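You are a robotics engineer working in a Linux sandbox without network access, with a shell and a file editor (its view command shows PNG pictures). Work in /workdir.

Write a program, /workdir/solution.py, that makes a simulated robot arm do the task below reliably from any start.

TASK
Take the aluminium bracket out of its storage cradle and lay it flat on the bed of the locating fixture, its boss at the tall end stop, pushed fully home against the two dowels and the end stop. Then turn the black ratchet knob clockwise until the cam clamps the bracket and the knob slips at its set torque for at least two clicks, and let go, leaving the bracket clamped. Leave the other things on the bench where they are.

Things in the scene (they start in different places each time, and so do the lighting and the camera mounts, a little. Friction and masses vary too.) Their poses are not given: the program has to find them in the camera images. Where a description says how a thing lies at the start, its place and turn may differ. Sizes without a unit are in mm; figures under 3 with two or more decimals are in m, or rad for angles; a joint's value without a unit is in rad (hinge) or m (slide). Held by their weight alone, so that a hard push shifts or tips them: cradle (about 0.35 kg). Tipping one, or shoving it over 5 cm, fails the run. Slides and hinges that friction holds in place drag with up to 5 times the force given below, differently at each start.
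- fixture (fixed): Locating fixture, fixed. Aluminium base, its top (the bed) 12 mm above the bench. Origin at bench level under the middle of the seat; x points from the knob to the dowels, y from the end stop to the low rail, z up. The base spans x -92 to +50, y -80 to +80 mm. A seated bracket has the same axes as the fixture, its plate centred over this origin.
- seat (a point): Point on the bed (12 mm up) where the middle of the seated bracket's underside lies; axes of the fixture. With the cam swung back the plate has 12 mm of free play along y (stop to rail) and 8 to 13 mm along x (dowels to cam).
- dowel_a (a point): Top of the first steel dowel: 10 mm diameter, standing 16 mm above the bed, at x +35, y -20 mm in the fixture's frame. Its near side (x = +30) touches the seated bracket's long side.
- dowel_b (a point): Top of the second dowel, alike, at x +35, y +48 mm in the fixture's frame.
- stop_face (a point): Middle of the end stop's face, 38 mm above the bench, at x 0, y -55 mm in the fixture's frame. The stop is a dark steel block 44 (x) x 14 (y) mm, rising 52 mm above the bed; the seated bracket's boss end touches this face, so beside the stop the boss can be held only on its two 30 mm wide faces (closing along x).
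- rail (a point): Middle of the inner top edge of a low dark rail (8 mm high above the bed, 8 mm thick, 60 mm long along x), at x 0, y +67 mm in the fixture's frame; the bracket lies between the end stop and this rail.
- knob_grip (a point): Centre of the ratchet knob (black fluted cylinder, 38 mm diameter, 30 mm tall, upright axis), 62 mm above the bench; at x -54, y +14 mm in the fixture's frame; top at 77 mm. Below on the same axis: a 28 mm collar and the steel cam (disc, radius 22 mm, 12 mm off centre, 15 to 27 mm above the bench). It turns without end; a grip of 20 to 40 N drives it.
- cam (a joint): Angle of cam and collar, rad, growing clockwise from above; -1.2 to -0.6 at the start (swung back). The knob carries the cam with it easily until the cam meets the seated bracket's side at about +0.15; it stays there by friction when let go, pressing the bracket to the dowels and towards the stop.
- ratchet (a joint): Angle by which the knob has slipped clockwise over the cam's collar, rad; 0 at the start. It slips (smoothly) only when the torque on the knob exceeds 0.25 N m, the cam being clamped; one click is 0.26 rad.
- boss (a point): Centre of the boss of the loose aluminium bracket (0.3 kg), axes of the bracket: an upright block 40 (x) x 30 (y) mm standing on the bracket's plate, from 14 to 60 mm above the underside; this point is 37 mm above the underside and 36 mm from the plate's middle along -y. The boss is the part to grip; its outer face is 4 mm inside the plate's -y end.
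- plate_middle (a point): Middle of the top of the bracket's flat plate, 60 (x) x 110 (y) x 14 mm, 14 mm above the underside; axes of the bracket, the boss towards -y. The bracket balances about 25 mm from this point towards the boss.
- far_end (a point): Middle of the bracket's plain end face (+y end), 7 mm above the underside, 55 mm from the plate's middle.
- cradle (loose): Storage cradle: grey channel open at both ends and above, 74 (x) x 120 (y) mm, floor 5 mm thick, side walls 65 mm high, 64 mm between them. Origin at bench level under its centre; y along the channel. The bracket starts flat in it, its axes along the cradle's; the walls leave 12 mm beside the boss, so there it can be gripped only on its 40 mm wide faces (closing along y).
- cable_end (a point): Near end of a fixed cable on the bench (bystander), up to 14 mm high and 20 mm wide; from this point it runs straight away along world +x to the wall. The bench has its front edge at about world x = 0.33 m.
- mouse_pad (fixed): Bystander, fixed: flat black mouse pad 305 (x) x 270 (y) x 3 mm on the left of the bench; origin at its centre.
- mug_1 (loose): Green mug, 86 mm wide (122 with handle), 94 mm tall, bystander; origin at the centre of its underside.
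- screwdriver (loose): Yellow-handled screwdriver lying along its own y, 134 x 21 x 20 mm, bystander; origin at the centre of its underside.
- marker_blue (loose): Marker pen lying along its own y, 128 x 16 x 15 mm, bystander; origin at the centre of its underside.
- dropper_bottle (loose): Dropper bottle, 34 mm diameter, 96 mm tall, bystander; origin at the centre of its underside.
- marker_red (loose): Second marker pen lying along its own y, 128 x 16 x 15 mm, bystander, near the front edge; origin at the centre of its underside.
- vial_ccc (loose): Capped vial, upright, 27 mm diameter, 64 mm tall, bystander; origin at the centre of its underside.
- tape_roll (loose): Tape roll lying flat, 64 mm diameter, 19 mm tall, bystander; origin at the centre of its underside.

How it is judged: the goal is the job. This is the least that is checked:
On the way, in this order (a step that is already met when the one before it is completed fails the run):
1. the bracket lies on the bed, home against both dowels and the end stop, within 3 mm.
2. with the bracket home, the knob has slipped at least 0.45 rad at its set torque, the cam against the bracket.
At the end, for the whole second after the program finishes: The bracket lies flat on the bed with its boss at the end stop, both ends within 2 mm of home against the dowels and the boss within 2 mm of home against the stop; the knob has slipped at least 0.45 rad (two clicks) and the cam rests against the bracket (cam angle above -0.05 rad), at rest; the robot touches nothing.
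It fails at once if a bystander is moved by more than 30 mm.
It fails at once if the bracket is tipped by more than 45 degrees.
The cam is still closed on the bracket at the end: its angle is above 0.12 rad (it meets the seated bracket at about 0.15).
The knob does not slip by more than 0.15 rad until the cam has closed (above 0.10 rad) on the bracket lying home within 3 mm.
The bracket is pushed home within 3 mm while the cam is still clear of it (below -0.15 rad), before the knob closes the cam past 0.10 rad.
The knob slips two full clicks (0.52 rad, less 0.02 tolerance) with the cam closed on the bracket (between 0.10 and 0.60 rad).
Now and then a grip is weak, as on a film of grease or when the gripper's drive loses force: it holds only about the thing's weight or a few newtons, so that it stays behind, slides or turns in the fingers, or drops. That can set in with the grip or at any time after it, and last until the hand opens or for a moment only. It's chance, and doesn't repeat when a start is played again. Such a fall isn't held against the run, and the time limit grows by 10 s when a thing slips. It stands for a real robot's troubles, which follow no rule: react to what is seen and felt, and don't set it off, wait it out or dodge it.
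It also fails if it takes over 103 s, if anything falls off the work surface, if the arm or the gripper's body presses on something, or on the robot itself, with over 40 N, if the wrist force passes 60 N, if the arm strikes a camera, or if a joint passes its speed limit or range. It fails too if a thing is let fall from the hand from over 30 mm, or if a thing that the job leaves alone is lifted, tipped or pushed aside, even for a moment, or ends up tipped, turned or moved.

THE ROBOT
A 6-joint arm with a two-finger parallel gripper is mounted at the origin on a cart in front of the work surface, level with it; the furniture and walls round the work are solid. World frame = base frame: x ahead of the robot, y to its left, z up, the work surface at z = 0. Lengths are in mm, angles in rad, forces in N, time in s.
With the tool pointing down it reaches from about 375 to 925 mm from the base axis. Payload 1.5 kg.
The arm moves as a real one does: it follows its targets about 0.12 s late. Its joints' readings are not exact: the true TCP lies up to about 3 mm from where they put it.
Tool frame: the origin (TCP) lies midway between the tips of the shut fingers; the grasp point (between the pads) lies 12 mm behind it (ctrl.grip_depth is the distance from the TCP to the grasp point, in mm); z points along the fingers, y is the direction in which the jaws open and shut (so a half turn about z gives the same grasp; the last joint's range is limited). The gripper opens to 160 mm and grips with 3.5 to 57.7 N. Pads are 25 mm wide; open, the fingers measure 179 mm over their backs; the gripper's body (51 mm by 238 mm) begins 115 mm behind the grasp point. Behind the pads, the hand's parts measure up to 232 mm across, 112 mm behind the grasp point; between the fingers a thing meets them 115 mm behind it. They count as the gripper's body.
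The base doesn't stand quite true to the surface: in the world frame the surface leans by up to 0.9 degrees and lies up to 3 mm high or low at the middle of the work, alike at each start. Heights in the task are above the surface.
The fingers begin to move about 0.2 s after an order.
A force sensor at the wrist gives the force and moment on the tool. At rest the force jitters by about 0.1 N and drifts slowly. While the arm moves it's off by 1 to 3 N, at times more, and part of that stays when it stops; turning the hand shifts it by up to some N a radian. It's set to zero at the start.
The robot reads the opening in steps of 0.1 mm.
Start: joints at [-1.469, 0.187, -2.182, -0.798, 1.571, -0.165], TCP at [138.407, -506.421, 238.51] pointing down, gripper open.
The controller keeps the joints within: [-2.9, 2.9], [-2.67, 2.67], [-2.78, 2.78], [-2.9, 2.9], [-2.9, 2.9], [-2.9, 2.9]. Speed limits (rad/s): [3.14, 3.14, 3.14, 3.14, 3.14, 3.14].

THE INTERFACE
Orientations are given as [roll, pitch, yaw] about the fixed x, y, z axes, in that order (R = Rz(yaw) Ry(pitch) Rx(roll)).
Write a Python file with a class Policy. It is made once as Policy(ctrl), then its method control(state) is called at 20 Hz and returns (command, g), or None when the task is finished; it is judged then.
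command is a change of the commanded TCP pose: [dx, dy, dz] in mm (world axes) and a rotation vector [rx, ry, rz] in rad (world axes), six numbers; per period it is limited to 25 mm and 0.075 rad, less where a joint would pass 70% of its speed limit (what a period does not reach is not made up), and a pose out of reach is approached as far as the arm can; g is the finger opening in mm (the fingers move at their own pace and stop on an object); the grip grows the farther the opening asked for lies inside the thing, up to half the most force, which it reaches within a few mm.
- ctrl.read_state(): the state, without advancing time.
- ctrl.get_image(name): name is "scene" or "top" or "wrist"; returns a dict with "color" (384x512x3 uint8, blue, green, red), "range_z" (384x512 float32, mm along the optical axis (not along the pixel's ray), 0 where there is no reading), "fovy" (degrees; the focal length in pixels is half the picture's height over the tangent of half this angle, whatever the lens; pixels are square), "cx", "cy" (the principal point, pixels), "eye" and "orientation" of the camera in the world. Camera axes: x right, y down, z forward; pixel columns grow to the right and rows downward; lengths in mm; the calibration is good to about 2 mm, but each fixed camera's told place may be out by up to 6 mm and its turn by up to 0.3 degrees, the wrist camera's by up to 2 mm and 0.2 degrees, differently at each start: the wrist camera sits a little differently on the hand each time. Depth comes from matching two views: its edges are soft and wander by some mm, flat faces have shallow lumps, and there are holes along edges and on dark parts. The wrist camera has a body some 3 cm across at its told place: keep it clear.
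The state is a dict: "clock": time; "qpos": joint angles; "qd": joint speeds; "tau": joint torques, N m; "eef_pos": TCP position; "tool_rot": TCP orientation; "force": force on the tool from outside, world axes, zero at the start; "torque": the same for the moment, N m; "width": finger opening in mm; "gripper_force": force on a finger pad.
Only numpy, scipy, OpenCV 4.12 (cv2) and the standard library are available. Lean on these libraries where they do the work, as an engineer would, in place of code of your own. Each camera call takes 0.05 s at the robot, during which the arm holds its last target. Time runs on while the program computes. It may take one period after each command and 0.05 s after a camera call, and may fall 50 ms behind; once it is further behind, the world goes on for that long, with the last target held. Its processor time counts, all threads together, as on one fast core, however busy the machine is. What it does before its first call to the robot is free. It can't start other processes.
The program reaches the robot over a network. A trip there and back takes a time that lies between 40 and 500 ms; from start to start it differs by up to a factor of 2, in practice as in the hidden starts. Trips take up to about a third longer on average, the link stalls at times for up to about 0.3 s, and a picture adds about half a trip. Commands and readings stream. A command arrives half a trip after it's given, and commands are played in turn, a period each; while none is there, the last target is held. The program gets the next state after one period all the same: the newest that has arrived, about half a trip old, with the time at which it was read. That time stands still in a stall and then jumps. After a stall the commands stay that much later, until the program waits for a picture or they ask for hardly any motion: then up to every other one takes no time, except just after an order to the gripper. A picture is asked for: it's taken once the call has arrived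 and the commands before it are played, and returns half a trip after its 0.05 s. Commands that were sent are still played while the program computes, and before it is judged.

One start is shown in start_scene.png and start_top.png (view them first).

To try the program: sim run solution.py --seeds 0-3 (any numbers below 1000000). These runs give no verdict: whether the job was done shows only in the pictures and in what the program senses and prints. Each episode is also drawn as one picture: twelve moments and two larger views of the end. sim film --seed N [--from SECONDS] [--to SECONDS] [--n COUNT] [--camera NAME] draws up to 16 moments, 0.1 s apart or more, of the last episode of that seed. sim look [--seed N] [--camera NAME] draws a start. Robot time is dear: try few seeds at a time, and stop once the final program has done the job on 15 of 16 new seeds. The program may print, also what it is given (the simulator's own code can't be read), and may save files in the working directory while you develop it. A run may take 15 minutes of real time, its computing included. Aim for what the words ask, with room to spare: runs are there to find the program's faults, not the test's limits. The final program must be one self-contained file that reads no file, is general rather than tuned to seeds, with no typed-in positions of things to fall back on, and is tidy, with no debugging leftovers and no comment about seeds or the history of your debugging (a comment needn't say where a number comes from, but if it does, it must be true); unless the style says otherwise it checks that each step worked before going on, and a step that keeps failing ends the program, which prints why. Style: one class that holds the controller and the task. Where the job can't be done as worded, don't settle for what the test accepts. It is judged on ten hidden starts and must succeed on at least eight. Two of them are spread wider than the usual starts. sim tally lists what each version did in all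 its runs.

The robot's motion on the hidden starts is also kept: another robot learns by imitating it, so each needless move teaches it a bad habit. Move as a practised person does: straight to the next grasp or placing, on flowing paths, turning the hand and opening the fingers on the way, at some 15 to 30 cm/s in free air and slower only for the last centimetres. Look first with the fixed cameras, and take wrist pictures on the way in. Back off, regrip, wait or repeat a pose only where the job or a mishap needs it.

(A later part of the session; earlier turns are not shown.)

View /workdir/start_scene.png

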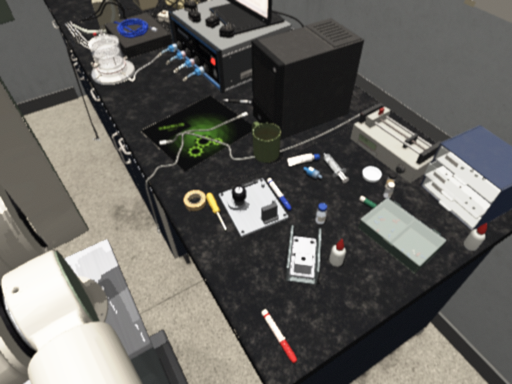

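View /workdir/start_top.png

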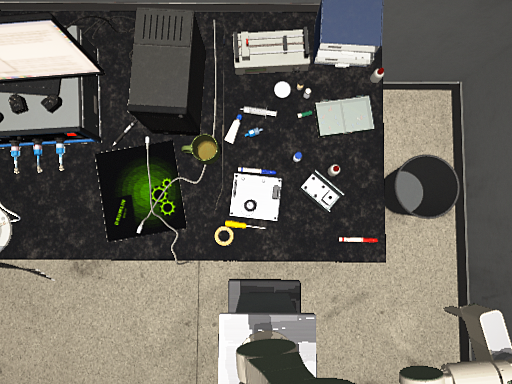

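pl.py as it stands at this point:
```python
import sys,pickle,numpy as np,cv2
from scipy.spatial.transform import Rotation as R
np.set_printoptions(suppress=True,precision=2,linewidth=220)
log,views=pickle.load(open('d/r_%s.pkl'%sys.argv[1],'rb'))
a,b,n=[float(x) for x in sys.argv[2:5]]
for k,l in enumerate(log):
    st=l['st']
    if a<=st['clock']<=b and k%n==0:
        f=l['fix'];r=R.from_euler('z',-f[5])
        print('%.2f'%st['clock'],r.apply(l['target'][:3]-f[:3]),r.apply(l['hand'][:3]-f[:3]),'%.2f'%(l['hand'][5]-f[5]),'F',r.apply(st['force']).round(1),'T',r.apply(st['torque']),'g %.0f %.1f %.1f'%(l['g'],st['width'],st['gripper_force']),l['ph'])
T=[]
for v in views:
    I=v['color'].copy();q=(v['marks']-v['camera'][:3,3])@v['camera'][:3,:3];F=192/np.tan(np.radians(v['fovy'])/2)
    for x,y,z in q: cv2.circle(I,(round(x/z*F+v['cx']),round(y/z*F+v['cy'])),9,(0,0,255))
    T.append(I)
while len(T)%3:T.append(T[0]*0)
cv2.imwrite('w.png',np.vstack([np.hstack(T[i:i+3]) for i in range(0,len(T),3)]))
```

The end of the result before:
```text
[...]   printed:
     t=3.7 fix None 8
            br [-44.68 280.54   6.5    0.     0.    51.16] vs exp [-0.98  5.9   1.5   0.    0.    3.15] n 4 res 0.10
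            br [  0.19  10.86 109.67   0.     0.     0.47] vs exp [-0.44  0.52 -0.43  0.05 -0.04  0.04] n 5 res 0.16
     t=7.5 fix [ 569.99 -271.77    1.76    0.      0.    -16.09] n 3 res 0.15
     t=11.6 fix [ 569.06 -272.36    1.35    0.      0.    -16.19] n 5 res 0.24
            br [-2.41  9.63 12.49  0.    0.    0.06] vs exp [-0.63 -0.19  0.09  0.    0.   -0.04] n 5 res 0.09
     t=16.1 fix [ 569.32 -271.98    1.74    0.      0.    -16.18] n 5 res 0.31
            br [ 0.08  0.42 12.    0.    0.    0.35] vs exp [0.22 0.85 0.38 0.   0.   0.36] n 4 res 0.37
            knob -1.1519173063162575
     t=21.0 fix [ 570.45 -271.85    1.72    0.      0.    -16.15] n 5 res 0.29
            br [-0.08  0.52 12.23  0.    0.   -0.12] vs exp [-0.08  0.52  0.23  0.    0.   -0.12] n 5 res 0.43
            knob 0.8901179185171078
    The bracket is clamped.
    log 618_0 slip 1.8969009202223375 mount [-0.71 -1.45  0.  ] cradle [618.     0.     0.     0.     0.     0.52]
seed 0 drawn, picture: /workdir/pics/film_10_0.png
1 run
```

```bash
cd /workdir; python3 pl.py 618_0 3 23 2
```

View /workdir/w.png

View /workdir/pics/film_10_0.png

```text
3.02 [-36.48 151.93 135.3 ] [-63.02  76.08 149.78] 0.34 F [-0.9 -2.   1. ] T [-0.04  0.05  0.01] g 46 46.0 0.0 approach_cradle/move
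3.12 [-29.44 178.49 129.93] [-54.03 101.93 144.29] 0.41 F [-1.1 -1.2 -0.5] T [-0.05  0.05  0.01] g 46 46.0 0.0 approach_cradle/move
3.23 [-23.12 205.1  124.59] [-45.61 127.99 138.87] 0.49 F [-1.  -2.3  0.1] T [-0.05  0.06  0.01] g 46 46.0 0.0 approach_cradle/move
3.31 [-17.86 229.37 119.75] [-38.79 149.87 134.61] 0.55 F [-0.1 -2.  -0.3] T [-0.07  0.06  0.01] g 46 46.0 0.0 approach_cradle/move
3.42 [-14.44 245.76 116.49] [-31.22 178.55 128.63] 0.63 F [-1.9 -2.   0.2] T [-0.05  0.05  0.02] g 46 46.0 0.0 approach_cradle/move
3.52 [-13.08 252.3  115.19] [-24.6  207.2  122.66] 0.71 F [-0.5 -1.  -0.9] T [-0.02  0.04  0.02] g 46 46.0 0.0 approach_cradle/move
3.62 [-12.88 253.24 115.  ] [-20.15 229.32 118.05] 0.77 F [-1.1 -0.9 -1.2] T [0.03 0.02 0.03] g 46 46.0 0.0 approach_cradle/move
3.97 [-12.98 253.36 114.27] [-13.45 252.76 114.56] 0.84 F [-1.2 -1.9 -0.2] T [-0.07  0.05  0.01] g 46 46.0 0.0 transfer/move
4.08 [-13.54 254.06 110.03] [-13.51 252.88 114.52] 0.84 F [-1.4 -1.6 -0.1] T [-0.07  0.08  0.01] g 46 46.0 0.0 transfer/move
4.17 [-14.7  255.52 100.75] [-13.25 252.94 114.7 ] 0.84 F [-1.3 -1.6 -0.2] T [-0.04  0.04  0.03] g 46 46.0 0.0 transfer/move
4.28 [-15.9  257.02  88.9 ] [-12.6  252.99 114.41] 0.84 F [-1.1 -1.7  0.4] T [-0.05  0.08  0.02] g 46 46.0 0.0 transfer/move
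4.37 [-16.51 257.8   77.77] [-11.34 253.51 111.27] 0.85 F [-1.1 -2.   0.8] T [-0.1   0.03  0.02] g 46 46.0 0.0 transfer/move
4.47 [-16.64 257.96  67.7 ] [-13.36 255.1  100.87] 0.87 F [-1.2 -1.2 -0. ] T [-0.06  0.05  0.03] g 46 46.0 0.0 transfer/move
4.58 [-16.64 257.96  57.9 ] [-16.46 256.72  86.15] 0.88 F [-1.4 -1.4 -0.9] T [-0.06  0.1   0.02] g 46 46.0 0.0 transfer/move
4.67 [-16.64 257.96  48.66] [-17.29 257.53  75.58] 0.89 F [-1.2 -2.  -0.9] T [-0.05  0.08  0.01] g 46 46.0 0.0 transfer/move
4.77 [-16.64 257.96  41.97] [-16.79 257.85  66.13] 0.89 F [-1.3 -2.3 -0.1] T [-0.06  0.05  0.03] g 46 46.0 0.0 transfer/move
4.86 [-16.64 257.96  39.01] [-16.78 257.85  57.49] 0.89 F [-0.7 -2.1 -0.3] T [-0.05  0.04  0.01] g 46 46.0 0.0 transfer/move
4.97 [-16.64 257.96  38.5 ] [-17.67 257.7   46.59] 0.89 F [-1.1 -2.1 -0.9] T [-0.07  0.07  0.02] g 46 46.0 0.0 transfer/move
5.08 [-16.64 257.96  38.5 ] [-17.78 257.68  40.4 ] 0.89 F [-1.  -2.1 -1. ] T [-0.07  0.06  0.02] g 22 46.0 0.0 transfer/grip/wait
5.17 [-16.64 257.96  38.5 ] [-17.24 257.8   38.47] 0.89 F [-1.3 -2.4 -0.6] T [-0.06  0.06  0.01] g 22 46.0 0.0 transfer/grip/wait
5.28 [-16.64 257.96  38.5 ] [-16.37 257.99  38.91] 0.89 F [-1.1 -2.   0. ] T [-0.06  0.05  0.02] g 22 46.0 0.0 transfer/grip/wait
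5.36 [-16.64 257.96  38.5 ] [-16.31 258.02  38.91] 0.89 F [-1.2 -1.7  0. ] T [-0.06  0.06  0.02] g 22 45.8 0.0 transfer/grip/wait
5.47 [-16.64 257.96  38.5 ] [-16.17 257.91  39.01] 0.89 F [ 2.   1.2 -3.4] T [-0.08 -1.11  0.  ] g 22 30.4 3.4 transfer/grip/wait
5.58 [-16.64 257.96  39.47] [-16.17 257.96  39.02] 0.89 F [-1.  -1.8  0.2] T [-0.14  0.04  0.  ] g 22 29.8 28.8 transfer/move
5.67 [-16.64 257.96  45.11] [-16.17 257.96  39.03] 0.89 F [-1.  -1.8  0.6] T [-0.12  0.03  0.02] g 22 29.8 28.8 transfer/move
5.78 [-16.64 257.96  57.67] [-16.17 257.96  39.03] 0.89 F [-1.  -1.8  0.7] T [-0.11  0.04  0.02] g 22 29.8 28.8 transfer/move
5.86 [-16.64 257.96  74.9 ] [-16.84 257.87  39.08] 0.89 F [-0.2 -1.6 -2.8] T [-0.05 -0.14  0.01] g 22 29.8 28.8 transfer/move
5.96 [-16.64 257.96  93.1 ] [-19.26 257.63  42.56] 0.89 F [-1.6 -1.6 -5.4] T [-0.1   0.13  0.02] g 22 29.8 28.8 transfer/move
6.07 [-16.63 257.79 111.19] [-18.09 257.8   56.4 ] 0.89 F [-1.1 -1.4 -4.2] T [-0.12  0.02  0.  ] g 22 29.8 28.8 transfer/move
6.15 [-16.42 254.54 127.27] [-17.25 258.18  71.26] 0.89 F [-1.  -1.4 -3.3] T [-0.07 -0.01  0.03] g 22 29.8 28.8 transfer/move
6.26 [-15.64 242.56 137.67] [-17.49 258.23  91.35] 0.89 F [-1.6 -2.4 -3.3] T [-0.09  0.03  0.03] g 22 29.8 28.8 transfer/move
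6.38 [-14.2  220.54 141.53] [-17.84 258.42 112.47] 0.89 F [-0.8 -1.3 -3.5] T [-0.05  0.05  0.02] g 22 29.8 28.8 transfer/move
6.47 [-12.42 193.33 142.  ] [-17.11 256.16 127.84] 0.88 F [-1.7 -0.5 -2.5] T [0.13 0.07 0.02] g 22 29.8 28.8 transfer/move
6.57 [-10.59 165.39 142.  ] [-15.15 244.88 139.43] 0.84 F [-1.8 -0.  -2.3] T [0.22 0.07 0.03] g 22 29.8 28.8 transfer/move
6.66 [ -8.76 137.45 142.  ] [-13.18 224.19 143.31] 0.78 F [ 0.3 -0.2 -2.3] T [0.02 0.   0.02] g 22 29.8 28.8 transfer/move
6.78 [ -6.93 109.51 142.  ] [-13.05 192.03 142.12] 0.68 F [-1.5 -1.5 -3.7] T [-0.06  0.07  0.02] g 22 29.8 28.8 transfer/move
6.88 [ -5.1   81.57 142.  ] [-11.69 163.59 141.47] 0.60 F [-0.7 -1.5 -2.6] T [-0.09  0.04  0.01] g 22 29.8 28.8 transfer/move
6.97 [ -3.28  53.63 142.  ] [ -9.67 135.57 141.58] 0.51 F [-1.1 -1.  -2.8] T [-0.07  0.04  0.01] g 22 29.8 28.8 transfer/move
7.08 [ -1.45  25.75 142.  ] [ -8.1 107.6 141.8] 0.42 F [-1.3 -1.1 -2.7] T [-0.05  0.06  0.02] g 22 29.8 28.8 transfer/move
7.17 [  0.24  -0.05 142.  ] [ -6.36  82.15 142.22] 0.34 F [-1.3  0.3 -2. ] T [-0.03  0.04  0.  ] g 22 29.8 28.8 transfer/move
7.25 [  1.42 -18.13 142.  ] [ -4.81  58.85 142.29] 0.27 F [-1.6 -0.8 -4.1] T [-0.06  0.04  0.01] g 22 29.8 28.8 transfer/move
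7.38 [  1.92 -25.78 142.  ] [ -2.64  24.15 142.19] 0.16 F [-0.6 -0.7 -3.5] T [-0.08  0.03  0.01] g 22 29.8 28.8 transfer/move
7.47 [  2. -27. 142.] [ -1.08  -1.45 142.17] 0.08 F [-1.4 -1.6 -3.3] T [-0.22  0.05 -0.  ] g 22 29.8 28.8 transfer/move
7.83 [  2.29 -30.98 139.51] [  1.77 -30.   140.08] -0.03 F [-1.   0.2 -3.6] T [0.02 0.04 0.01] g 22 29.8 28.8 transfer/move
7.92 [  2.3  -30.24 135.24] [  1.97 -30.39 140.19] -0.03 F [-1.  -0.4 -3.3] T [-0.1   0.05  0.01] g 22 29.8 28.8 transfer/move
8.03 [  2.14 -28.93 125.7 ] [  2.16 -30.35 140.17] -0.03 F [-1.  -0.5 -3.3] T [-0.06  0.05  0.01] g 22 29.8 28.8 transfer/move
8.12 [  1.54 -27.87 112.58] [  2.22 -30.4  139.48] -0.03 F [-1.5 -0.3 -3. ] T [-0.03  0.09  0.  ] g 22 29.8 28.8 transfer/move
8.22 [  0.5  -27.52  98.66] [  3.92 -31.01 136.54] -0.03 F [-1.1 -1.1 -1.4] T [-0.11  0.03  0.  ] g 22 29.8 28.8 transfer/move
8.32 [ -0.66 -27.49  85.03] [  3.67 -29.59 126.9 ] -0.01 F [-0.4 -1.6 -1.8] T [-0.06  0.02  0.  ] g 22 29.8 28.8 transfer/move
8.43 [ -1.55 -27.49  73.03] [  1.5  -27.92 112.17] -0.01 F [-1.1 -0.7 -3.2] T [-0.03  0.08 -0.  ] g 22 29.8 28.8 transfer/move
8.53 [ -1.97 -27.49  63.86] [  0.12 -27.39  96.59] -0.00 F [-1.1  0.1 -3.7] T [-0.02  0.05  0.01] g 22 29.8 28.8 transfer/move
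8.62 [ -2.06 -27.49  57.5 ] [ -0.87 -27.31  85.1 ] -0.00 F [-0.8 -1.5 -3.8] T [-0.07  0.05 -0.  ] g 22 29.8 28.8 transfer/move
8.73 [ -2.07 -27.49  52.96] [ -2.27 -26.94  70.66] -0.00 F [-0.6 -0.2 -3.7] T [-0.03  0.05  0.01] g 22 29.8 28.8 transfer/move
8.82 [ -2.07 -27.49  49.36] [ -2.67 -26.94  63.09] -0.00 F [-1.6 -0.3 -4.6] T [-0.05  0.08  0.01] g 22 29.8 28.8 transfer/move
8.93 [ -2.07 -27.49  46.53] [ -2.13 -27.2   57.02] -0.00 F [-1.2 -0.8 -3.2] T [-0.06  0.04  0.01] g 22 29.8 28.8 transfer/move
9.03 [ -2.07 -27.49  44.94] [ -1.87 -27.32  53.1 ] -0.00 F [-1.2 -0.9 -3.2] T [-0.08  0.07  0.  ] g 22 29.8 28.8 transfer/move
9.12 [ -2.07 -27.49  44.49] [ -1.9  -27.39  49.72] -0.00 F [-1.  -0.6 -3. ] T [-0.04  0.06  0.01] g 22 29.8 28.8 transfer/move
9.23 [ -2.07 -27.49  44.46] [ -2.22 -27.29  46.53] -0.00 F [-1.3 -0.6 -3.6] T [-0.06  0.06  0.  ] g 33 29.8 28.8 transfer/release/wait
9.32 [ -2.07 -27.49  44.46] [ -2.45 -27.26  44.9 ] -0.00 F [-1.  -0.4 -3.5] T [-0.04  0.05  0.01] g 33 29.8 28.8 transfer/release/wait
9.40 [ -2.07 -27.49  44.46] [ -2.12 -27.37  44.75] -0.00 F [-0.7 -0.6 -3. ] T [-0.07  0.04 -0.  ] g 33 29.8 28.8 transfer/release/wait
9.53 [ -2.07 -27.49  44.46] [ -2.   -27.4   44.74] -0.00 F [-0.9 -0.6 -3.5] T [-0.04  0.06  0.01] g 33 29.8 28.8 transfer/release/wait
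9.62 [ -2.07 -27.49  44.99] [ -1.42 -27.59  45.24] -0.00 F [-0.8 -0.6 -0.3] T [-0.02  0.07 -0.  ] g 33 31.8 0.0 transfer/move
9.72 [ -2.07 -27.49  48.02] [ -0.88 -27.79  45.57] -0.00 F [-1.2 -0.9 -0.5] T [-0.03  0.07  0.  ] g 33 32.9 0.0 transfer/move
9.82 [ -2.07 -27.49  54.79] [ -0.78 -27.8   45.6 ] -0.00 F [-0.7 -0.9  0. ] T [-0.01  0.04  0.02] g 33 33.0 0.0 transfer/move
9.93 [ -2.07 -27.49  64.06] [ -1.3  -27.63  45.24] -0.00 F [-1.2 -0.8 -0.2] T [-0.01  0.04  0.  ] g 33 33.0 0.0 transfer/move
10.03 [ -2.07 -27.49  73.8 ] [ -2.16 -27.38  46.9 ] -0.00 F [-1.3 -0.1 -1.6] T [-0.01  0.06  0.  ] g 33 33.0 0.0 transfer/move
10.12 [ -2.07 -27.49  82.42] [ -1.93 -27.37  52.37] -0.00 F [-0.5 -0.4 -1.2] T [-0.03  0.05 -0.  ] g 33 33.0 0.0 transfer/move
10.21 [ -2.09 -27.47  88.02] [ -1.68 -27.34  60.96] -0.00 F [-1.7 -0.5 -0.7] T [-0.03  0.08  0.02] g 54 33.0 0.0 transfer/move
10.32 [ -2.12 -27.44  90.25] [ -1.27 -27.39  72.31] 0.00 F [-1.1 -1.  -0. ] T [-0.01  0.06  0.02] g 54 33.0 0.0 transfer/move
10.43 [ -2.15 -27.39  90.81] [ -1.38 -27.51  82.13] 0.02 F [-0.9 -0.5  0.3] T [-0.02  0.05  0.  ] g 54 33.0 0.0 transfer/move
10.52 [ -2.19 -27.35  91.15] [ -1.66 -27.46  87.82] 0.07 F [-1.1 -0.9  0.2] T [-0.03  0.07 -0.01] g 54 33.0 0.0 transfer/move
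10.63 [ -2.23 -27.31  91.5 ] [ -1.91 -27.38  91.17] 0.18 F [-0.4 -1.5  0.2] T [-0.03  0.05  0.01] g 54 37.4 0.0 transfer/move
10.72 [ -2.27 -27.27  91.84] [ -2.25 -27.3   91.55] 0.29 F [-0.9 -1.2 -0.1] T [-0.03  0.06 -0.  ] g 54 50.5 0.0 transfer/move
10.82 [ -2.3  -27.22  92.18] [ -2.39 -27.27  91.66] 0.42 F [-1.3 -1.9 -0.2] T [-0.02  0.06  0.02] g 54 53.4 0.0 transfer/move
10.93 [ -2.34 -27.18  92.53] [ -2.39 -27.28  91.99] 0.56 F [-1.  -1.9 -0.7] T [-0.05  0.07  0.02] g 54 53.9 0.0 transfer/move
11.03 [ -2.38 -27.14  92.87] [ -2.37 -27.3   92.4 ] 0.71 F [-1.  -1.8 -0.1] T [-0.06  0.07  0.01] g 54 54.0 0.0 transfer/move
11.11 [ -2.41 -27.1   93.21] [ -2.36 -27.31  92.69] 0.81 F [-1.1 -2.2 -0.6] T [-0.06  0.07  0.01] g 54 54.0 0.0 transfer/move
11.22 [ -2.45 -27.06  93.55] [ -2.36 -27.31  93.13] 0.97 F [-1.1 -1.6 -0.2] T [-0.06  0.06  0.  ] g 54 54.0 0.0 transfer/move
11.32 [ -2.48 -27.02  93.82] [ -2.37 -27.31  93.5 ] 1.10 F [-1.7 -2.6 -0.4] T [-0.09  0.06  0.02] g 54 54.0 0.0 transfer/move
11.43 [ -2.5  -27.    93.96] [ -2.38 -27.26  93.86] 1.24 F [-0.5 -2.8 -1.2] T [-0.07  0.05  0.02] g 54 54.0 0.0 transfer/move
11.52 [ -2.5 -27.   94. ] [ -2.4  -27.23  94.18] 1.36 F [-0.8 -2.4 -0.6] T [-0.08  0.03  0.04] g 54 54.0 0.0 transfer/move
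11.63 [ -1.73 -26.19  94.27] [ -1.64 -26.39  94.93] 1.48 F [-0.7 -2.7  0.5] T [-0.06  0.04  0.01] g 54 54.0 0.0 grip_on_bed/move
11.97 [ -1.86 -26.22  92.32] [ -1.61 -26.25  95.14] 1.57 F [-0.1 -2.4 -0.4] T [-0.07  0.03  0.03] g 54 54.0 0.0 grip_on_bed/move
12.09 [ -2.1  -26.29  86.55] [ -1.62 -26.21  95.12] 1.57 F [-0.2 -2.2 -0.3] T [-0.07  0.02  0.02] g 54 54.0 0.0 grip_on_bed/move
12.19 [ -2.31 -26.35  77.5 ] [ -1.72 -26.14  94.48] 1.57 F [-0.4 -2.3 -0.3] T [-0.07  0.05  0.02] g 54 54.0 0.0 grip_on_bed/move
12.29 [ -2.38 -26.37  67.56] [ -1.19 -26.43  92.36] 1.57 F [-0.6 -2.2  0.5] T [-0.09  0.02  0.03] g 54 54.0 0.0 grip_on_bed/move
12.38 [ -2.38 -26.37  57.75] [ -1.16 -26.63  87.39] 1.57 F [-0.6 -2.3  0.4] T [-0.09  0.04  0.03] g 54 54.0 0.0 grip_on_bed/move
12.47 [ -2.38 -26.37  48.24] [ -2.21 -26.45  77.44] 1.57 F [-0.9 -2.1  0.5] T [-0.08  0.02  0.04] g 54 54.0 0.0 grip_on_bed/move
12.59 [ -2.38 -26.37  40.65] [ -2.95 -26.32  64.95] 1.57 F [-0.9 -1.9 -0.3] T [-0.08  0.05  0.01] g 54 54.0 0.0 grip_on_bed/move
12.69 [ -2.38 -26.37  36.6 ] [ -3.04 -26.42  55.16] 1.57 F [-0.7 -2.5 -0.1] T [-0.08  0.04  0.01] g 54 54.0 0.0 grip_on_bed/move
12.78 [ -2.38 -26.37  35.54] [ -3.66 -26.3   46.38] 1.57 F [-0.9 -2.2 -0.3] T [-0.08  0.03  0.02] g 54 54.0 0.0 grip_on_bed/move
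12.89 [ -2.38 -26.37  35.49] [ -3.71 -26.41  38.67] 1.57 F [-0.7 -2.6 -0.7] T [-0.07  0.03  0.01] g 32 54.0 0.0 grip_on_bed/grip/wait
12.97 [ -2.38 -26.37  35.49] [ -3.35 -26.56  35.87] 1.57 F [-0.2 -2.5 -0.5] T [-0.09  0.04  0.02] g 32 54.0 0.0 grip_on_bed/grip/wait
13.07 [ -2.38 -26.37  35.49] [ -2.7  -26.79  35.47] 1.57 F [-0.2 -2.1 -0.2] T [-0.06  0.02  0.03] g 32 54.0 0.0 grip_on_bed/grip/wait
13.18 [ -2.38 -26.37  35.49] [ -2.08 -26.98  35.96] 1.57 F [-0.4 -2.3  0.1] T [-0.07 -0.    0.03] g 32 54.0 0.0 grip_on_bed/grip/wait
13.28 [ -2.38 -26.37  35.49] [ -2.18 -26.92  35.87] 1.57 F [-0.6 -2.6 -0.2] T [-0.07  0.05  0.05] g 32 47.1 0.0 grip_on_bed/grip/wait
13.38 [ -2.35 -26.5   35.49] [ -2.05 -26.82  35.97] 1.57 F [-0.4 -2.8  0.2] T [-0.16  0.02  0.01] g 32 39.9 28.8 push_home/move
13.47 [ -2.15 -27.25  35.49] [ -2.05 -26.82  35.96] 1.57 F [-0.7 -2.9  0.1] T [-0.17  0.04  0.01] g 32 39.9 28.8 push_home/move
13.59 [ -1.73 -28.92  35.49] [ -2.05 -26.79  35.97] 1.57 F [-0.8 -3.1  0.2] T [-0.19  0.05  0.01] g 32 39.9 28.8 push_home/move
13.69 [ -1.15 -31.18  35.49] [ -2.05 -26.78  35.97] 1.57 F [-0.9 -2.9  0.8] T [-0.2   0.11  0.02] g 32 39.9 28.8 push_home/move
13.78 [ -0.58 -33.31  35.49] [ -1.82 -26.74  35.96] 1.57 F [-1.7 -2.5  1.9] T [-0.07  0.35  0.02] g 32 39.9 28.8 push_home/move
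13.88 [ -0.1  -34.89  35.49] [ -1.04 -27.25  35.97] 1.57 F [-1.3 -0.9  2.2] T [0.12 0.26 0.01] g 32 39.9 28.9 push_home/move
13.99 [  0.25 -35.87  35.49] [ -0.28 -30.25  35.97] 1.57 F [-1.  -1.3  2.9] T [0.1  0.21 0.01] g 32 39.9 28.9 push_home/move
14.07 [  0.44 -36.34  35.49] [  0.15 -32.42  35.97] 1.57 F [-0.6 -1.1  3.1] T [0.11 0.19 0.  ] g 32 39.9 28.9 push_home/move
14.18 [  0.5  -36.49  35.49] [  0.51 -34.45  35.96] 1.57 F [-1.3 -0.9  4.5] T [0.2  0.35 0.02] g 32 39.9 28.9 push_home/move
14.28 [  0.5  -36.5   35.49] [  0.58 -35.41  35.95] 1.57 F [-3.8  0.1  7.5] T [0.46 0.93 0.11] g 32 39.9 28.8 push_home/move
14.38 [  0.5  -36.5   35.49] [  0.61 -35.79  35.95] 1.57 F [-5.2  0.5  8.7] T [0.56 1.19 0.13] g 54 39.9 28.8 push_home/release/wait
14.48 [  0.5  -36.5   35.49] [  0.62 -35.92  35.95] 1.57 F [-5.4  0.6  8.9] T [0.57 1.22 0.14] g 54 39.9 28.8 push_home/release/wait
14.59 [  0.5  -36.5   35.49] [  0.62 -35.92  35.95] 1.57 F [-5.6  0.8  9. ] T [0.58 1.23 0.14] g 54 39.9 28.8 push_home/release/wait
14.68 [  0.5  -36.5   35.49] [  0.62 -35.92  35.95] 1.57 F [-5.5  0.6  9.1] T [0.59 1.22 0.16] g 54 39.9 28.8 push_home/release/wait
14.79 [  0.5  -36.5   36.24] [ -0.42 -36.55  34.69] 1.57 F [-0.9 -2.2 -0.6] T [-0.08  0.06  0.04] g 54 51.4 0.0 push_home/move
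14.86 [  0.5  -36.5   40.58] [ -0.1  -36.55  34.84] 1.57 F [-0.5 -2.4 -0. ] T [-0.07  0.03  0.02] g 54 53.3 0.0 push_home/move
14.99 [  0.5  -36.5   50.24] [ -0.15 -36.59  34.79] 1.57 F [-0.4 -2.2 -0.1] T [-0.08  0.05  0.03] g 54 54.0 0.0 push_home/move
15.09 [  0.5  -36.5   63.49] [ -0.56 -36.52  35.06] 1.57 F [-0.9 -2.2 -0.6] T [-0.08  0.04  0.03] g 54 54.0 0.0 push_home/move
15.18 [  0.05 -36.08  76.89] [ -0.5  -36.37  39.09] 1.57 F [-0.5 -1.8 -1.2] T [-0.08  0.01  0.04] g 54 54.0 0.0 push_home/move
15.28 [ -2.79 -33.46  87.13] [  0.15 -36.53  49.58] 1.57 F [-0.4 -2.1 -1. ] T [-0.07  0.03  0.03] g 54 54.0 0.0 push_home/move
15.39 [ -9.45 -27.28  92.28] [  0.92 -36.72  65.18] 1.57 F [-0.1 -2.7  0. ] T [-0.1   0.04  0.02] g 54 54.0 0.0 push_home/move
15.49 [-18.95 -18.48  93.68] [  1.15 -36.59  79.57] 1.57 F [-0.3 -2.6  0.6] T [-0.1  -0.    0.01] g 54 54.0 0.0 push_home/move
15.57 [-29.19  -8.99  94.09] [ -0.91 -35.52  88.76] 1.57 F [ 0.2 -3.8  1.2] T [-0.15 -0.02  0.03] g 54 54.0 0.0 push_home/move
15.69 [-39.28   0.36  94.46] [ -9.82 -27.75  93.63] 1.57 F [ 0.4 -2.9  0.2] T [-0.11 -0.02  0.01] g 54 54.0 0.0 push_home/move
15.78 [-47.7    8.17  94.77] [-18.92 -19.68  93.49] 1.57 F [-0.4 -2.1 -0.4] T [-0.08  0.02  0.01] g 54 54.0 0.0 push_home/move
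15.88 [-52.51  12.62  94.95] [-30.27  -9.16  93.61] 1.57 F [-0.1 -2.1 -0.4] T [-0.07  0.03  0.02] g 54 54.0 0.0 push_home/move
15.99 [-53.92  13.92  95.  ] [-41.02   0.96  94.02] 1.57 F [-1.1 -2.3  0.2] T [-0.07  0.05  0.03] g 54 54.0 0.0 push_home/move
16.07 [-54.14  13.58  94.49] [-48.16   7.13  93.9 ] 1.57 F [-0.7 -1.9  0. ] T [-0.03  0.07  0.02] g 54 54.0 0.0 clamp/move
16.40 [-54.11  13.67  92.65] [-53.68  13.2   94.89] 1.57 F [-0.8 -2.7 -0. ] T [-0.08  0.05  0.02] g 54 54.0 0.0 clamp/move
16.53 [-54.06  13.83  87.11] [-53.8   13.25  94.84] 1.57 F [-0.7 -2.4 -0.1] T [-0.09  0.03  0.02] g 54 54.0 0.0 clamp/move
16.63 [-54.01  13.96  78.29] [-53.86  13.27  94.83] 1.57 F [-0.7 -2.4 -0.2] T [-0.09  0.05  0.03] g 54 54.0 0.0 clamp/move
16.75 [-54.    14.    68.48] [-53.04  13.31  93.63] 1.57 F [-0.8 -2.2  0.6] T [-0.09  0.03  0.01] g 54 54.0 0.0 clamp/move
16.82 [-54.    14.    59.64] [-52.93  13.44  90.39] 1.57 F [-0.3 -2.2  0.8] T [-0.1   0.03  0.02] g 54 54.0 0.0 clamp/move
16.95 [-54.   14.   53.7] [-53.69  13.85  78.41] 1.57 F [-0.4 -2.8 -0.1] T [-0.09  0.05  0.02] g 54 54.0 0.0 clamp/move
17.05 [-54.    14.    51.34] [-54.39  14.08  67.77] 1.57 F [-0.2 -2.5  0. ] T [-0.07  0.05  0.02] g 54 54.0 0.0 clamp/move
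17.15 [-54.  14.  51.] [-54.81  14.17  58.61] 1.57 F [-0.8 -2.2 -0.2] T [-0.1   0.03  0.01] g 54 54.0 0.0 clamp/move
17.25 [-54.  14.  51.] [-55.24  14.31  52.52] 1.57 F [-0.9 -2.5 -0.7] T [-0.07  0.05  0.03] g 30 54.0 0.0 clamp/grip/wait
17.35 [-54.  14.  51.] [-54.96  14.27  50.57] 1.57 F [-0.4 -2.5 -0.6] T [-0.08  0.03  0.01] g 30 54.0 0.0 clamp/grip/wait
17.43 [-54.  14.  51.] [-54.4   14.15  50.9 ] 1.57 F [-0.5 -2.7 -0.3] T [-0.1   0.03  0.03] g 30 54.0 0.0 clamp/grip/wait
17.54 [-54.  14.  51.] [-54.16  14.08  51.01] 1.57 F [-0.6 -2.7 -0.2] T [-0.09  0.05  0.04] g 30 54.0 0.0 clamp/grip/wait
17.63 [-54.  14.  51.] [-54.01  14.04  51.12] 1.57 F [-0.7 -2.6 -0.5] T [-0.1   0.04  0.02] g 30 42.9 0.0 clamp/grip/wait
17.75 [-54.  14.  51.] [-53.46  14.05  51.29] 1.57 F [ 2.  -2.4 -3.9] T [-0.09 -0.42  0.01] g 30 37.5 28.8 clamp/turn_knob/move
17.84 [-54.  14.  51.] [-53.49  14.06  51.28] 1.57 F [ 2.1 -2.2 -3.2] T [-0.12 -0.57 -0.01] g 30 37.5 28.8 clamp/turn_knob/move
17.92 [-54.  14.  51.] [-53.49  14.06  51.28] 1.57 F [ 2.2 -2.3 -3.3] T [-0.14 -0.57 -0.  ] g 30 37.5 28.8 clamp/turn_knob/move
18.03 [-54.  14.  51.] [-53.48  14.07  51.28] 1.56 F [ 2.4 -2.5 -3.1] T [-0.15 -0.57  0.2 ] g 30 37.5 28.8 clamp/turn_knob/move
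18.14 [-54.  14.  51.] [-53.47  14.07  51.29] 1.52 F [ 2.1 -2.9 -3.4] T [-0.16 -0.62  0.21] g 30 37.5 28.8 clamp/turn_knob/move
18.25 [-54.  14.  51.] [-53.44  14.08  51.29] 1.42 F [ 2.3 -3.2 -4.1] T [-0.17 -0.67  0.21] g 30 37.5 28.8 clamp/turn_knob/move
18.33 [-54.  14.  51.] [-53.42  14.08  51.29] 1.32 F [ 3.2 -2.7 -3.7] T [-0.17 -0.76  0.2 ] g 30 37.5 28.8 clamp/turn_knob/move
18.38 [-54.  14.  51.] [-53.41  14.09  51.3 ] 1.27 F [ 3.2 -2.1 -3.6] T [-0.17 -0.8   0.21] g 30 37.5 28.8 clamp/turn_knob/move
18.54 [-54.  14.  51.] [-53.35  14.08  51.31] 1.05 F [ 3.1 -2.6 -4.7] T [-0.2  -0.98  0.17] g 30 37.5 28.8 clamp/turn_knob/move
18.63 [-54.  14.  51.] [-53.33  14.07  51.31] 0.97 F [ 3.4 -2.3 -5.8] T [-0.23 -1.02  0.22] g 30 37.5 28.8 clamp/turn_knob/move
18.73 [-54.  14.  51.] [-53.31  14.05  51.32] 0.85 F [ 3.8 -2.4 -5.5] T [-0.24 -1.08  0.21] g 30 37.5 28.8 clamp/turn_knob/move
18.84 [-54.  14.  51.] [-53.28  14.03  51.32] 0.71 F [ 3.7 -2.2 -6.4] T [-0.27 -1.21  0.21] g 30 37.5 28.8 clamp/turn_knob/move
18.95 [-54.  14.  51.] [-53.26  14.01  51.33] 0.56 F [ 4.5 -2.3 -6.9] T [-0.31 -1.29  0.18] g 30 37.5 28.8 clamp/turn_knob/move
19.05 [-54.  14.  51.] [-53.24  13.98  51.34] 0.43 F [ 4.9 -2.9 -6.9] T [-0.34 -1.36  0.18] g 30 37.5 28.8 clamp/turn_knob/move
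19.13 [-54.  14.  51.] [-53.23  13.96  51.34] 0.31 F [ 4.9 -3.2 -7.2] T [-0.34 -1.41  0.2 ] g 30 37.5 28.8 clamp/turn_knob/move
19.24 [-54.  14.  51.] [-53.4   13.96  51.3 ] 0.17 F [ 1.8 -2.2 -4.5] T [-0.24 -0.89  0.74] g 30 37.5 28.8 clamp/turn_knob/move
19.34 [-54.  14.  51.] [-53.56  13.92  51.28] 0.04 F [ 1.1 -2.  -4.1] T [-0.17 -0.56  1.01] g 30 37.5 28.8 clamp/turn_knob/move
19.44 [-54.  14.  51.] [-53.56  13.89  51.28] -0.09 F [ 1.1 -1.7 -3.9] T [-0.23 -0.56  1.02] g 30 37.5 28.8 clamp/turn_knob/move
19.52 [-54.  14.  51.] [-53.56  13.87  51.28] -0.21 F [ 1.5 -2.2 -3.6] T [-0.23 -0.6   1.03] g 30 37.5 28.8 clamp/turn_knob/move
19.63 [-54.  14.  51.] [-53.55  13.83  51.29] -0.35 F [ 1.1 -1.3 -3.5] T [-0.23 -0.63  1.01] g 30 37.5 28.8 clamp/turn_knob/move
19.74 [-54.  14.  51.] [-53.55  13.8   51.29] -0.46 F [ 1.3 -1.9 -3.8] T [-0.23 -0.68  1.  ] g 30 37.5 28.8 clamp/turn_knob/wait
19.84 [-54.  14.  51.] [-53.55  13.79  51.29] -0.52 F [ 1.6 -1.9 -4.2] T [-0.25 -0.7   1.  ] g 54 37.5 28.8 clamp/release/wait
19.95 [-54.  14.  51.] [-53.55  13.78  51.29] -0.55 F [ 1.7 -2.1 -3.7] T [-0.26 -0.73  1.02] g 54 37.5 28.8 clamp/release/wait
20.04 [-54.  14.  51.] [-53.55  13.78  51.29] -0.56 F [ 1.7 -1.7 -3.7] T [-0.27 -0.72  1.  ] g 54 37.5 28.8 clamp/release/wait
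20.14 [-54.  14.  51.] [-53.55  13.78  51.29] -0.56 F [ 1.8 -1.8 -3.7] T [-0.26 -0.7   1.  ] g 54 37.5 28.8 clamp/release/wait
20.22 [-54.    14.    51.75] [-53.74  13.73  51.32] -0.57 F [-1.1 -1.   0. ] T [-0.1   0.09  0.  ] g 54 45.8 0.0 clamp/move
20.33 [-54.    14.    56.08] [-53.68  13.82  51.29] -0.57 F [-0.6 -0.4 -0.2] T [-0.02  0.04 -0.  ] g 54 53.3 0.0 clamp/move
20.44 [-54.    14.    65.75] [-53.67  13.89  51.29] -0.57 F [-0.4 -0.1 -0.1] T [-0.01  0.04 -0.  ] g 54 53.9 0.0 clamp/move
20.54 [-54.   14.   78.9] [-54.36  14.04  51.27] -0.57 F [-0.4 -0.2 -0.5] T [-0.    0.03  0.01] g 54 54.0 0.0 clamp/move
20.63 [-54.    14.    91.15] [-55.18  14.35  54.07] -0.56 F [-0.5 -0.3 -1.6] T [ 0.01  0.05 -0.  ] g 54 54.0 0.0 clamp/move
20.73 [-54.    14.    98.92] [-55.03  14.41  63.02] -0.56 F [-1.3 -0.1 -1.4] T [-0.    0.05  0.01] g 54 54.0 0.0 clamp/move
20.85 [-54.    14.   101.69] [-54.19  14.39  78.96] -0.56 F [-0.4 -0.3  0.6] T [-0.01  0.02  0.  ] g 54 54.0 0.0 clamp/move
20.94 [-54.  14. 102.] [-54.1   14.57  90.73] -0.56 F [-0.9 -0.6  0.2] T [0.02 0.05 0.01] g 54 54.0 0.0 clamp/move
```

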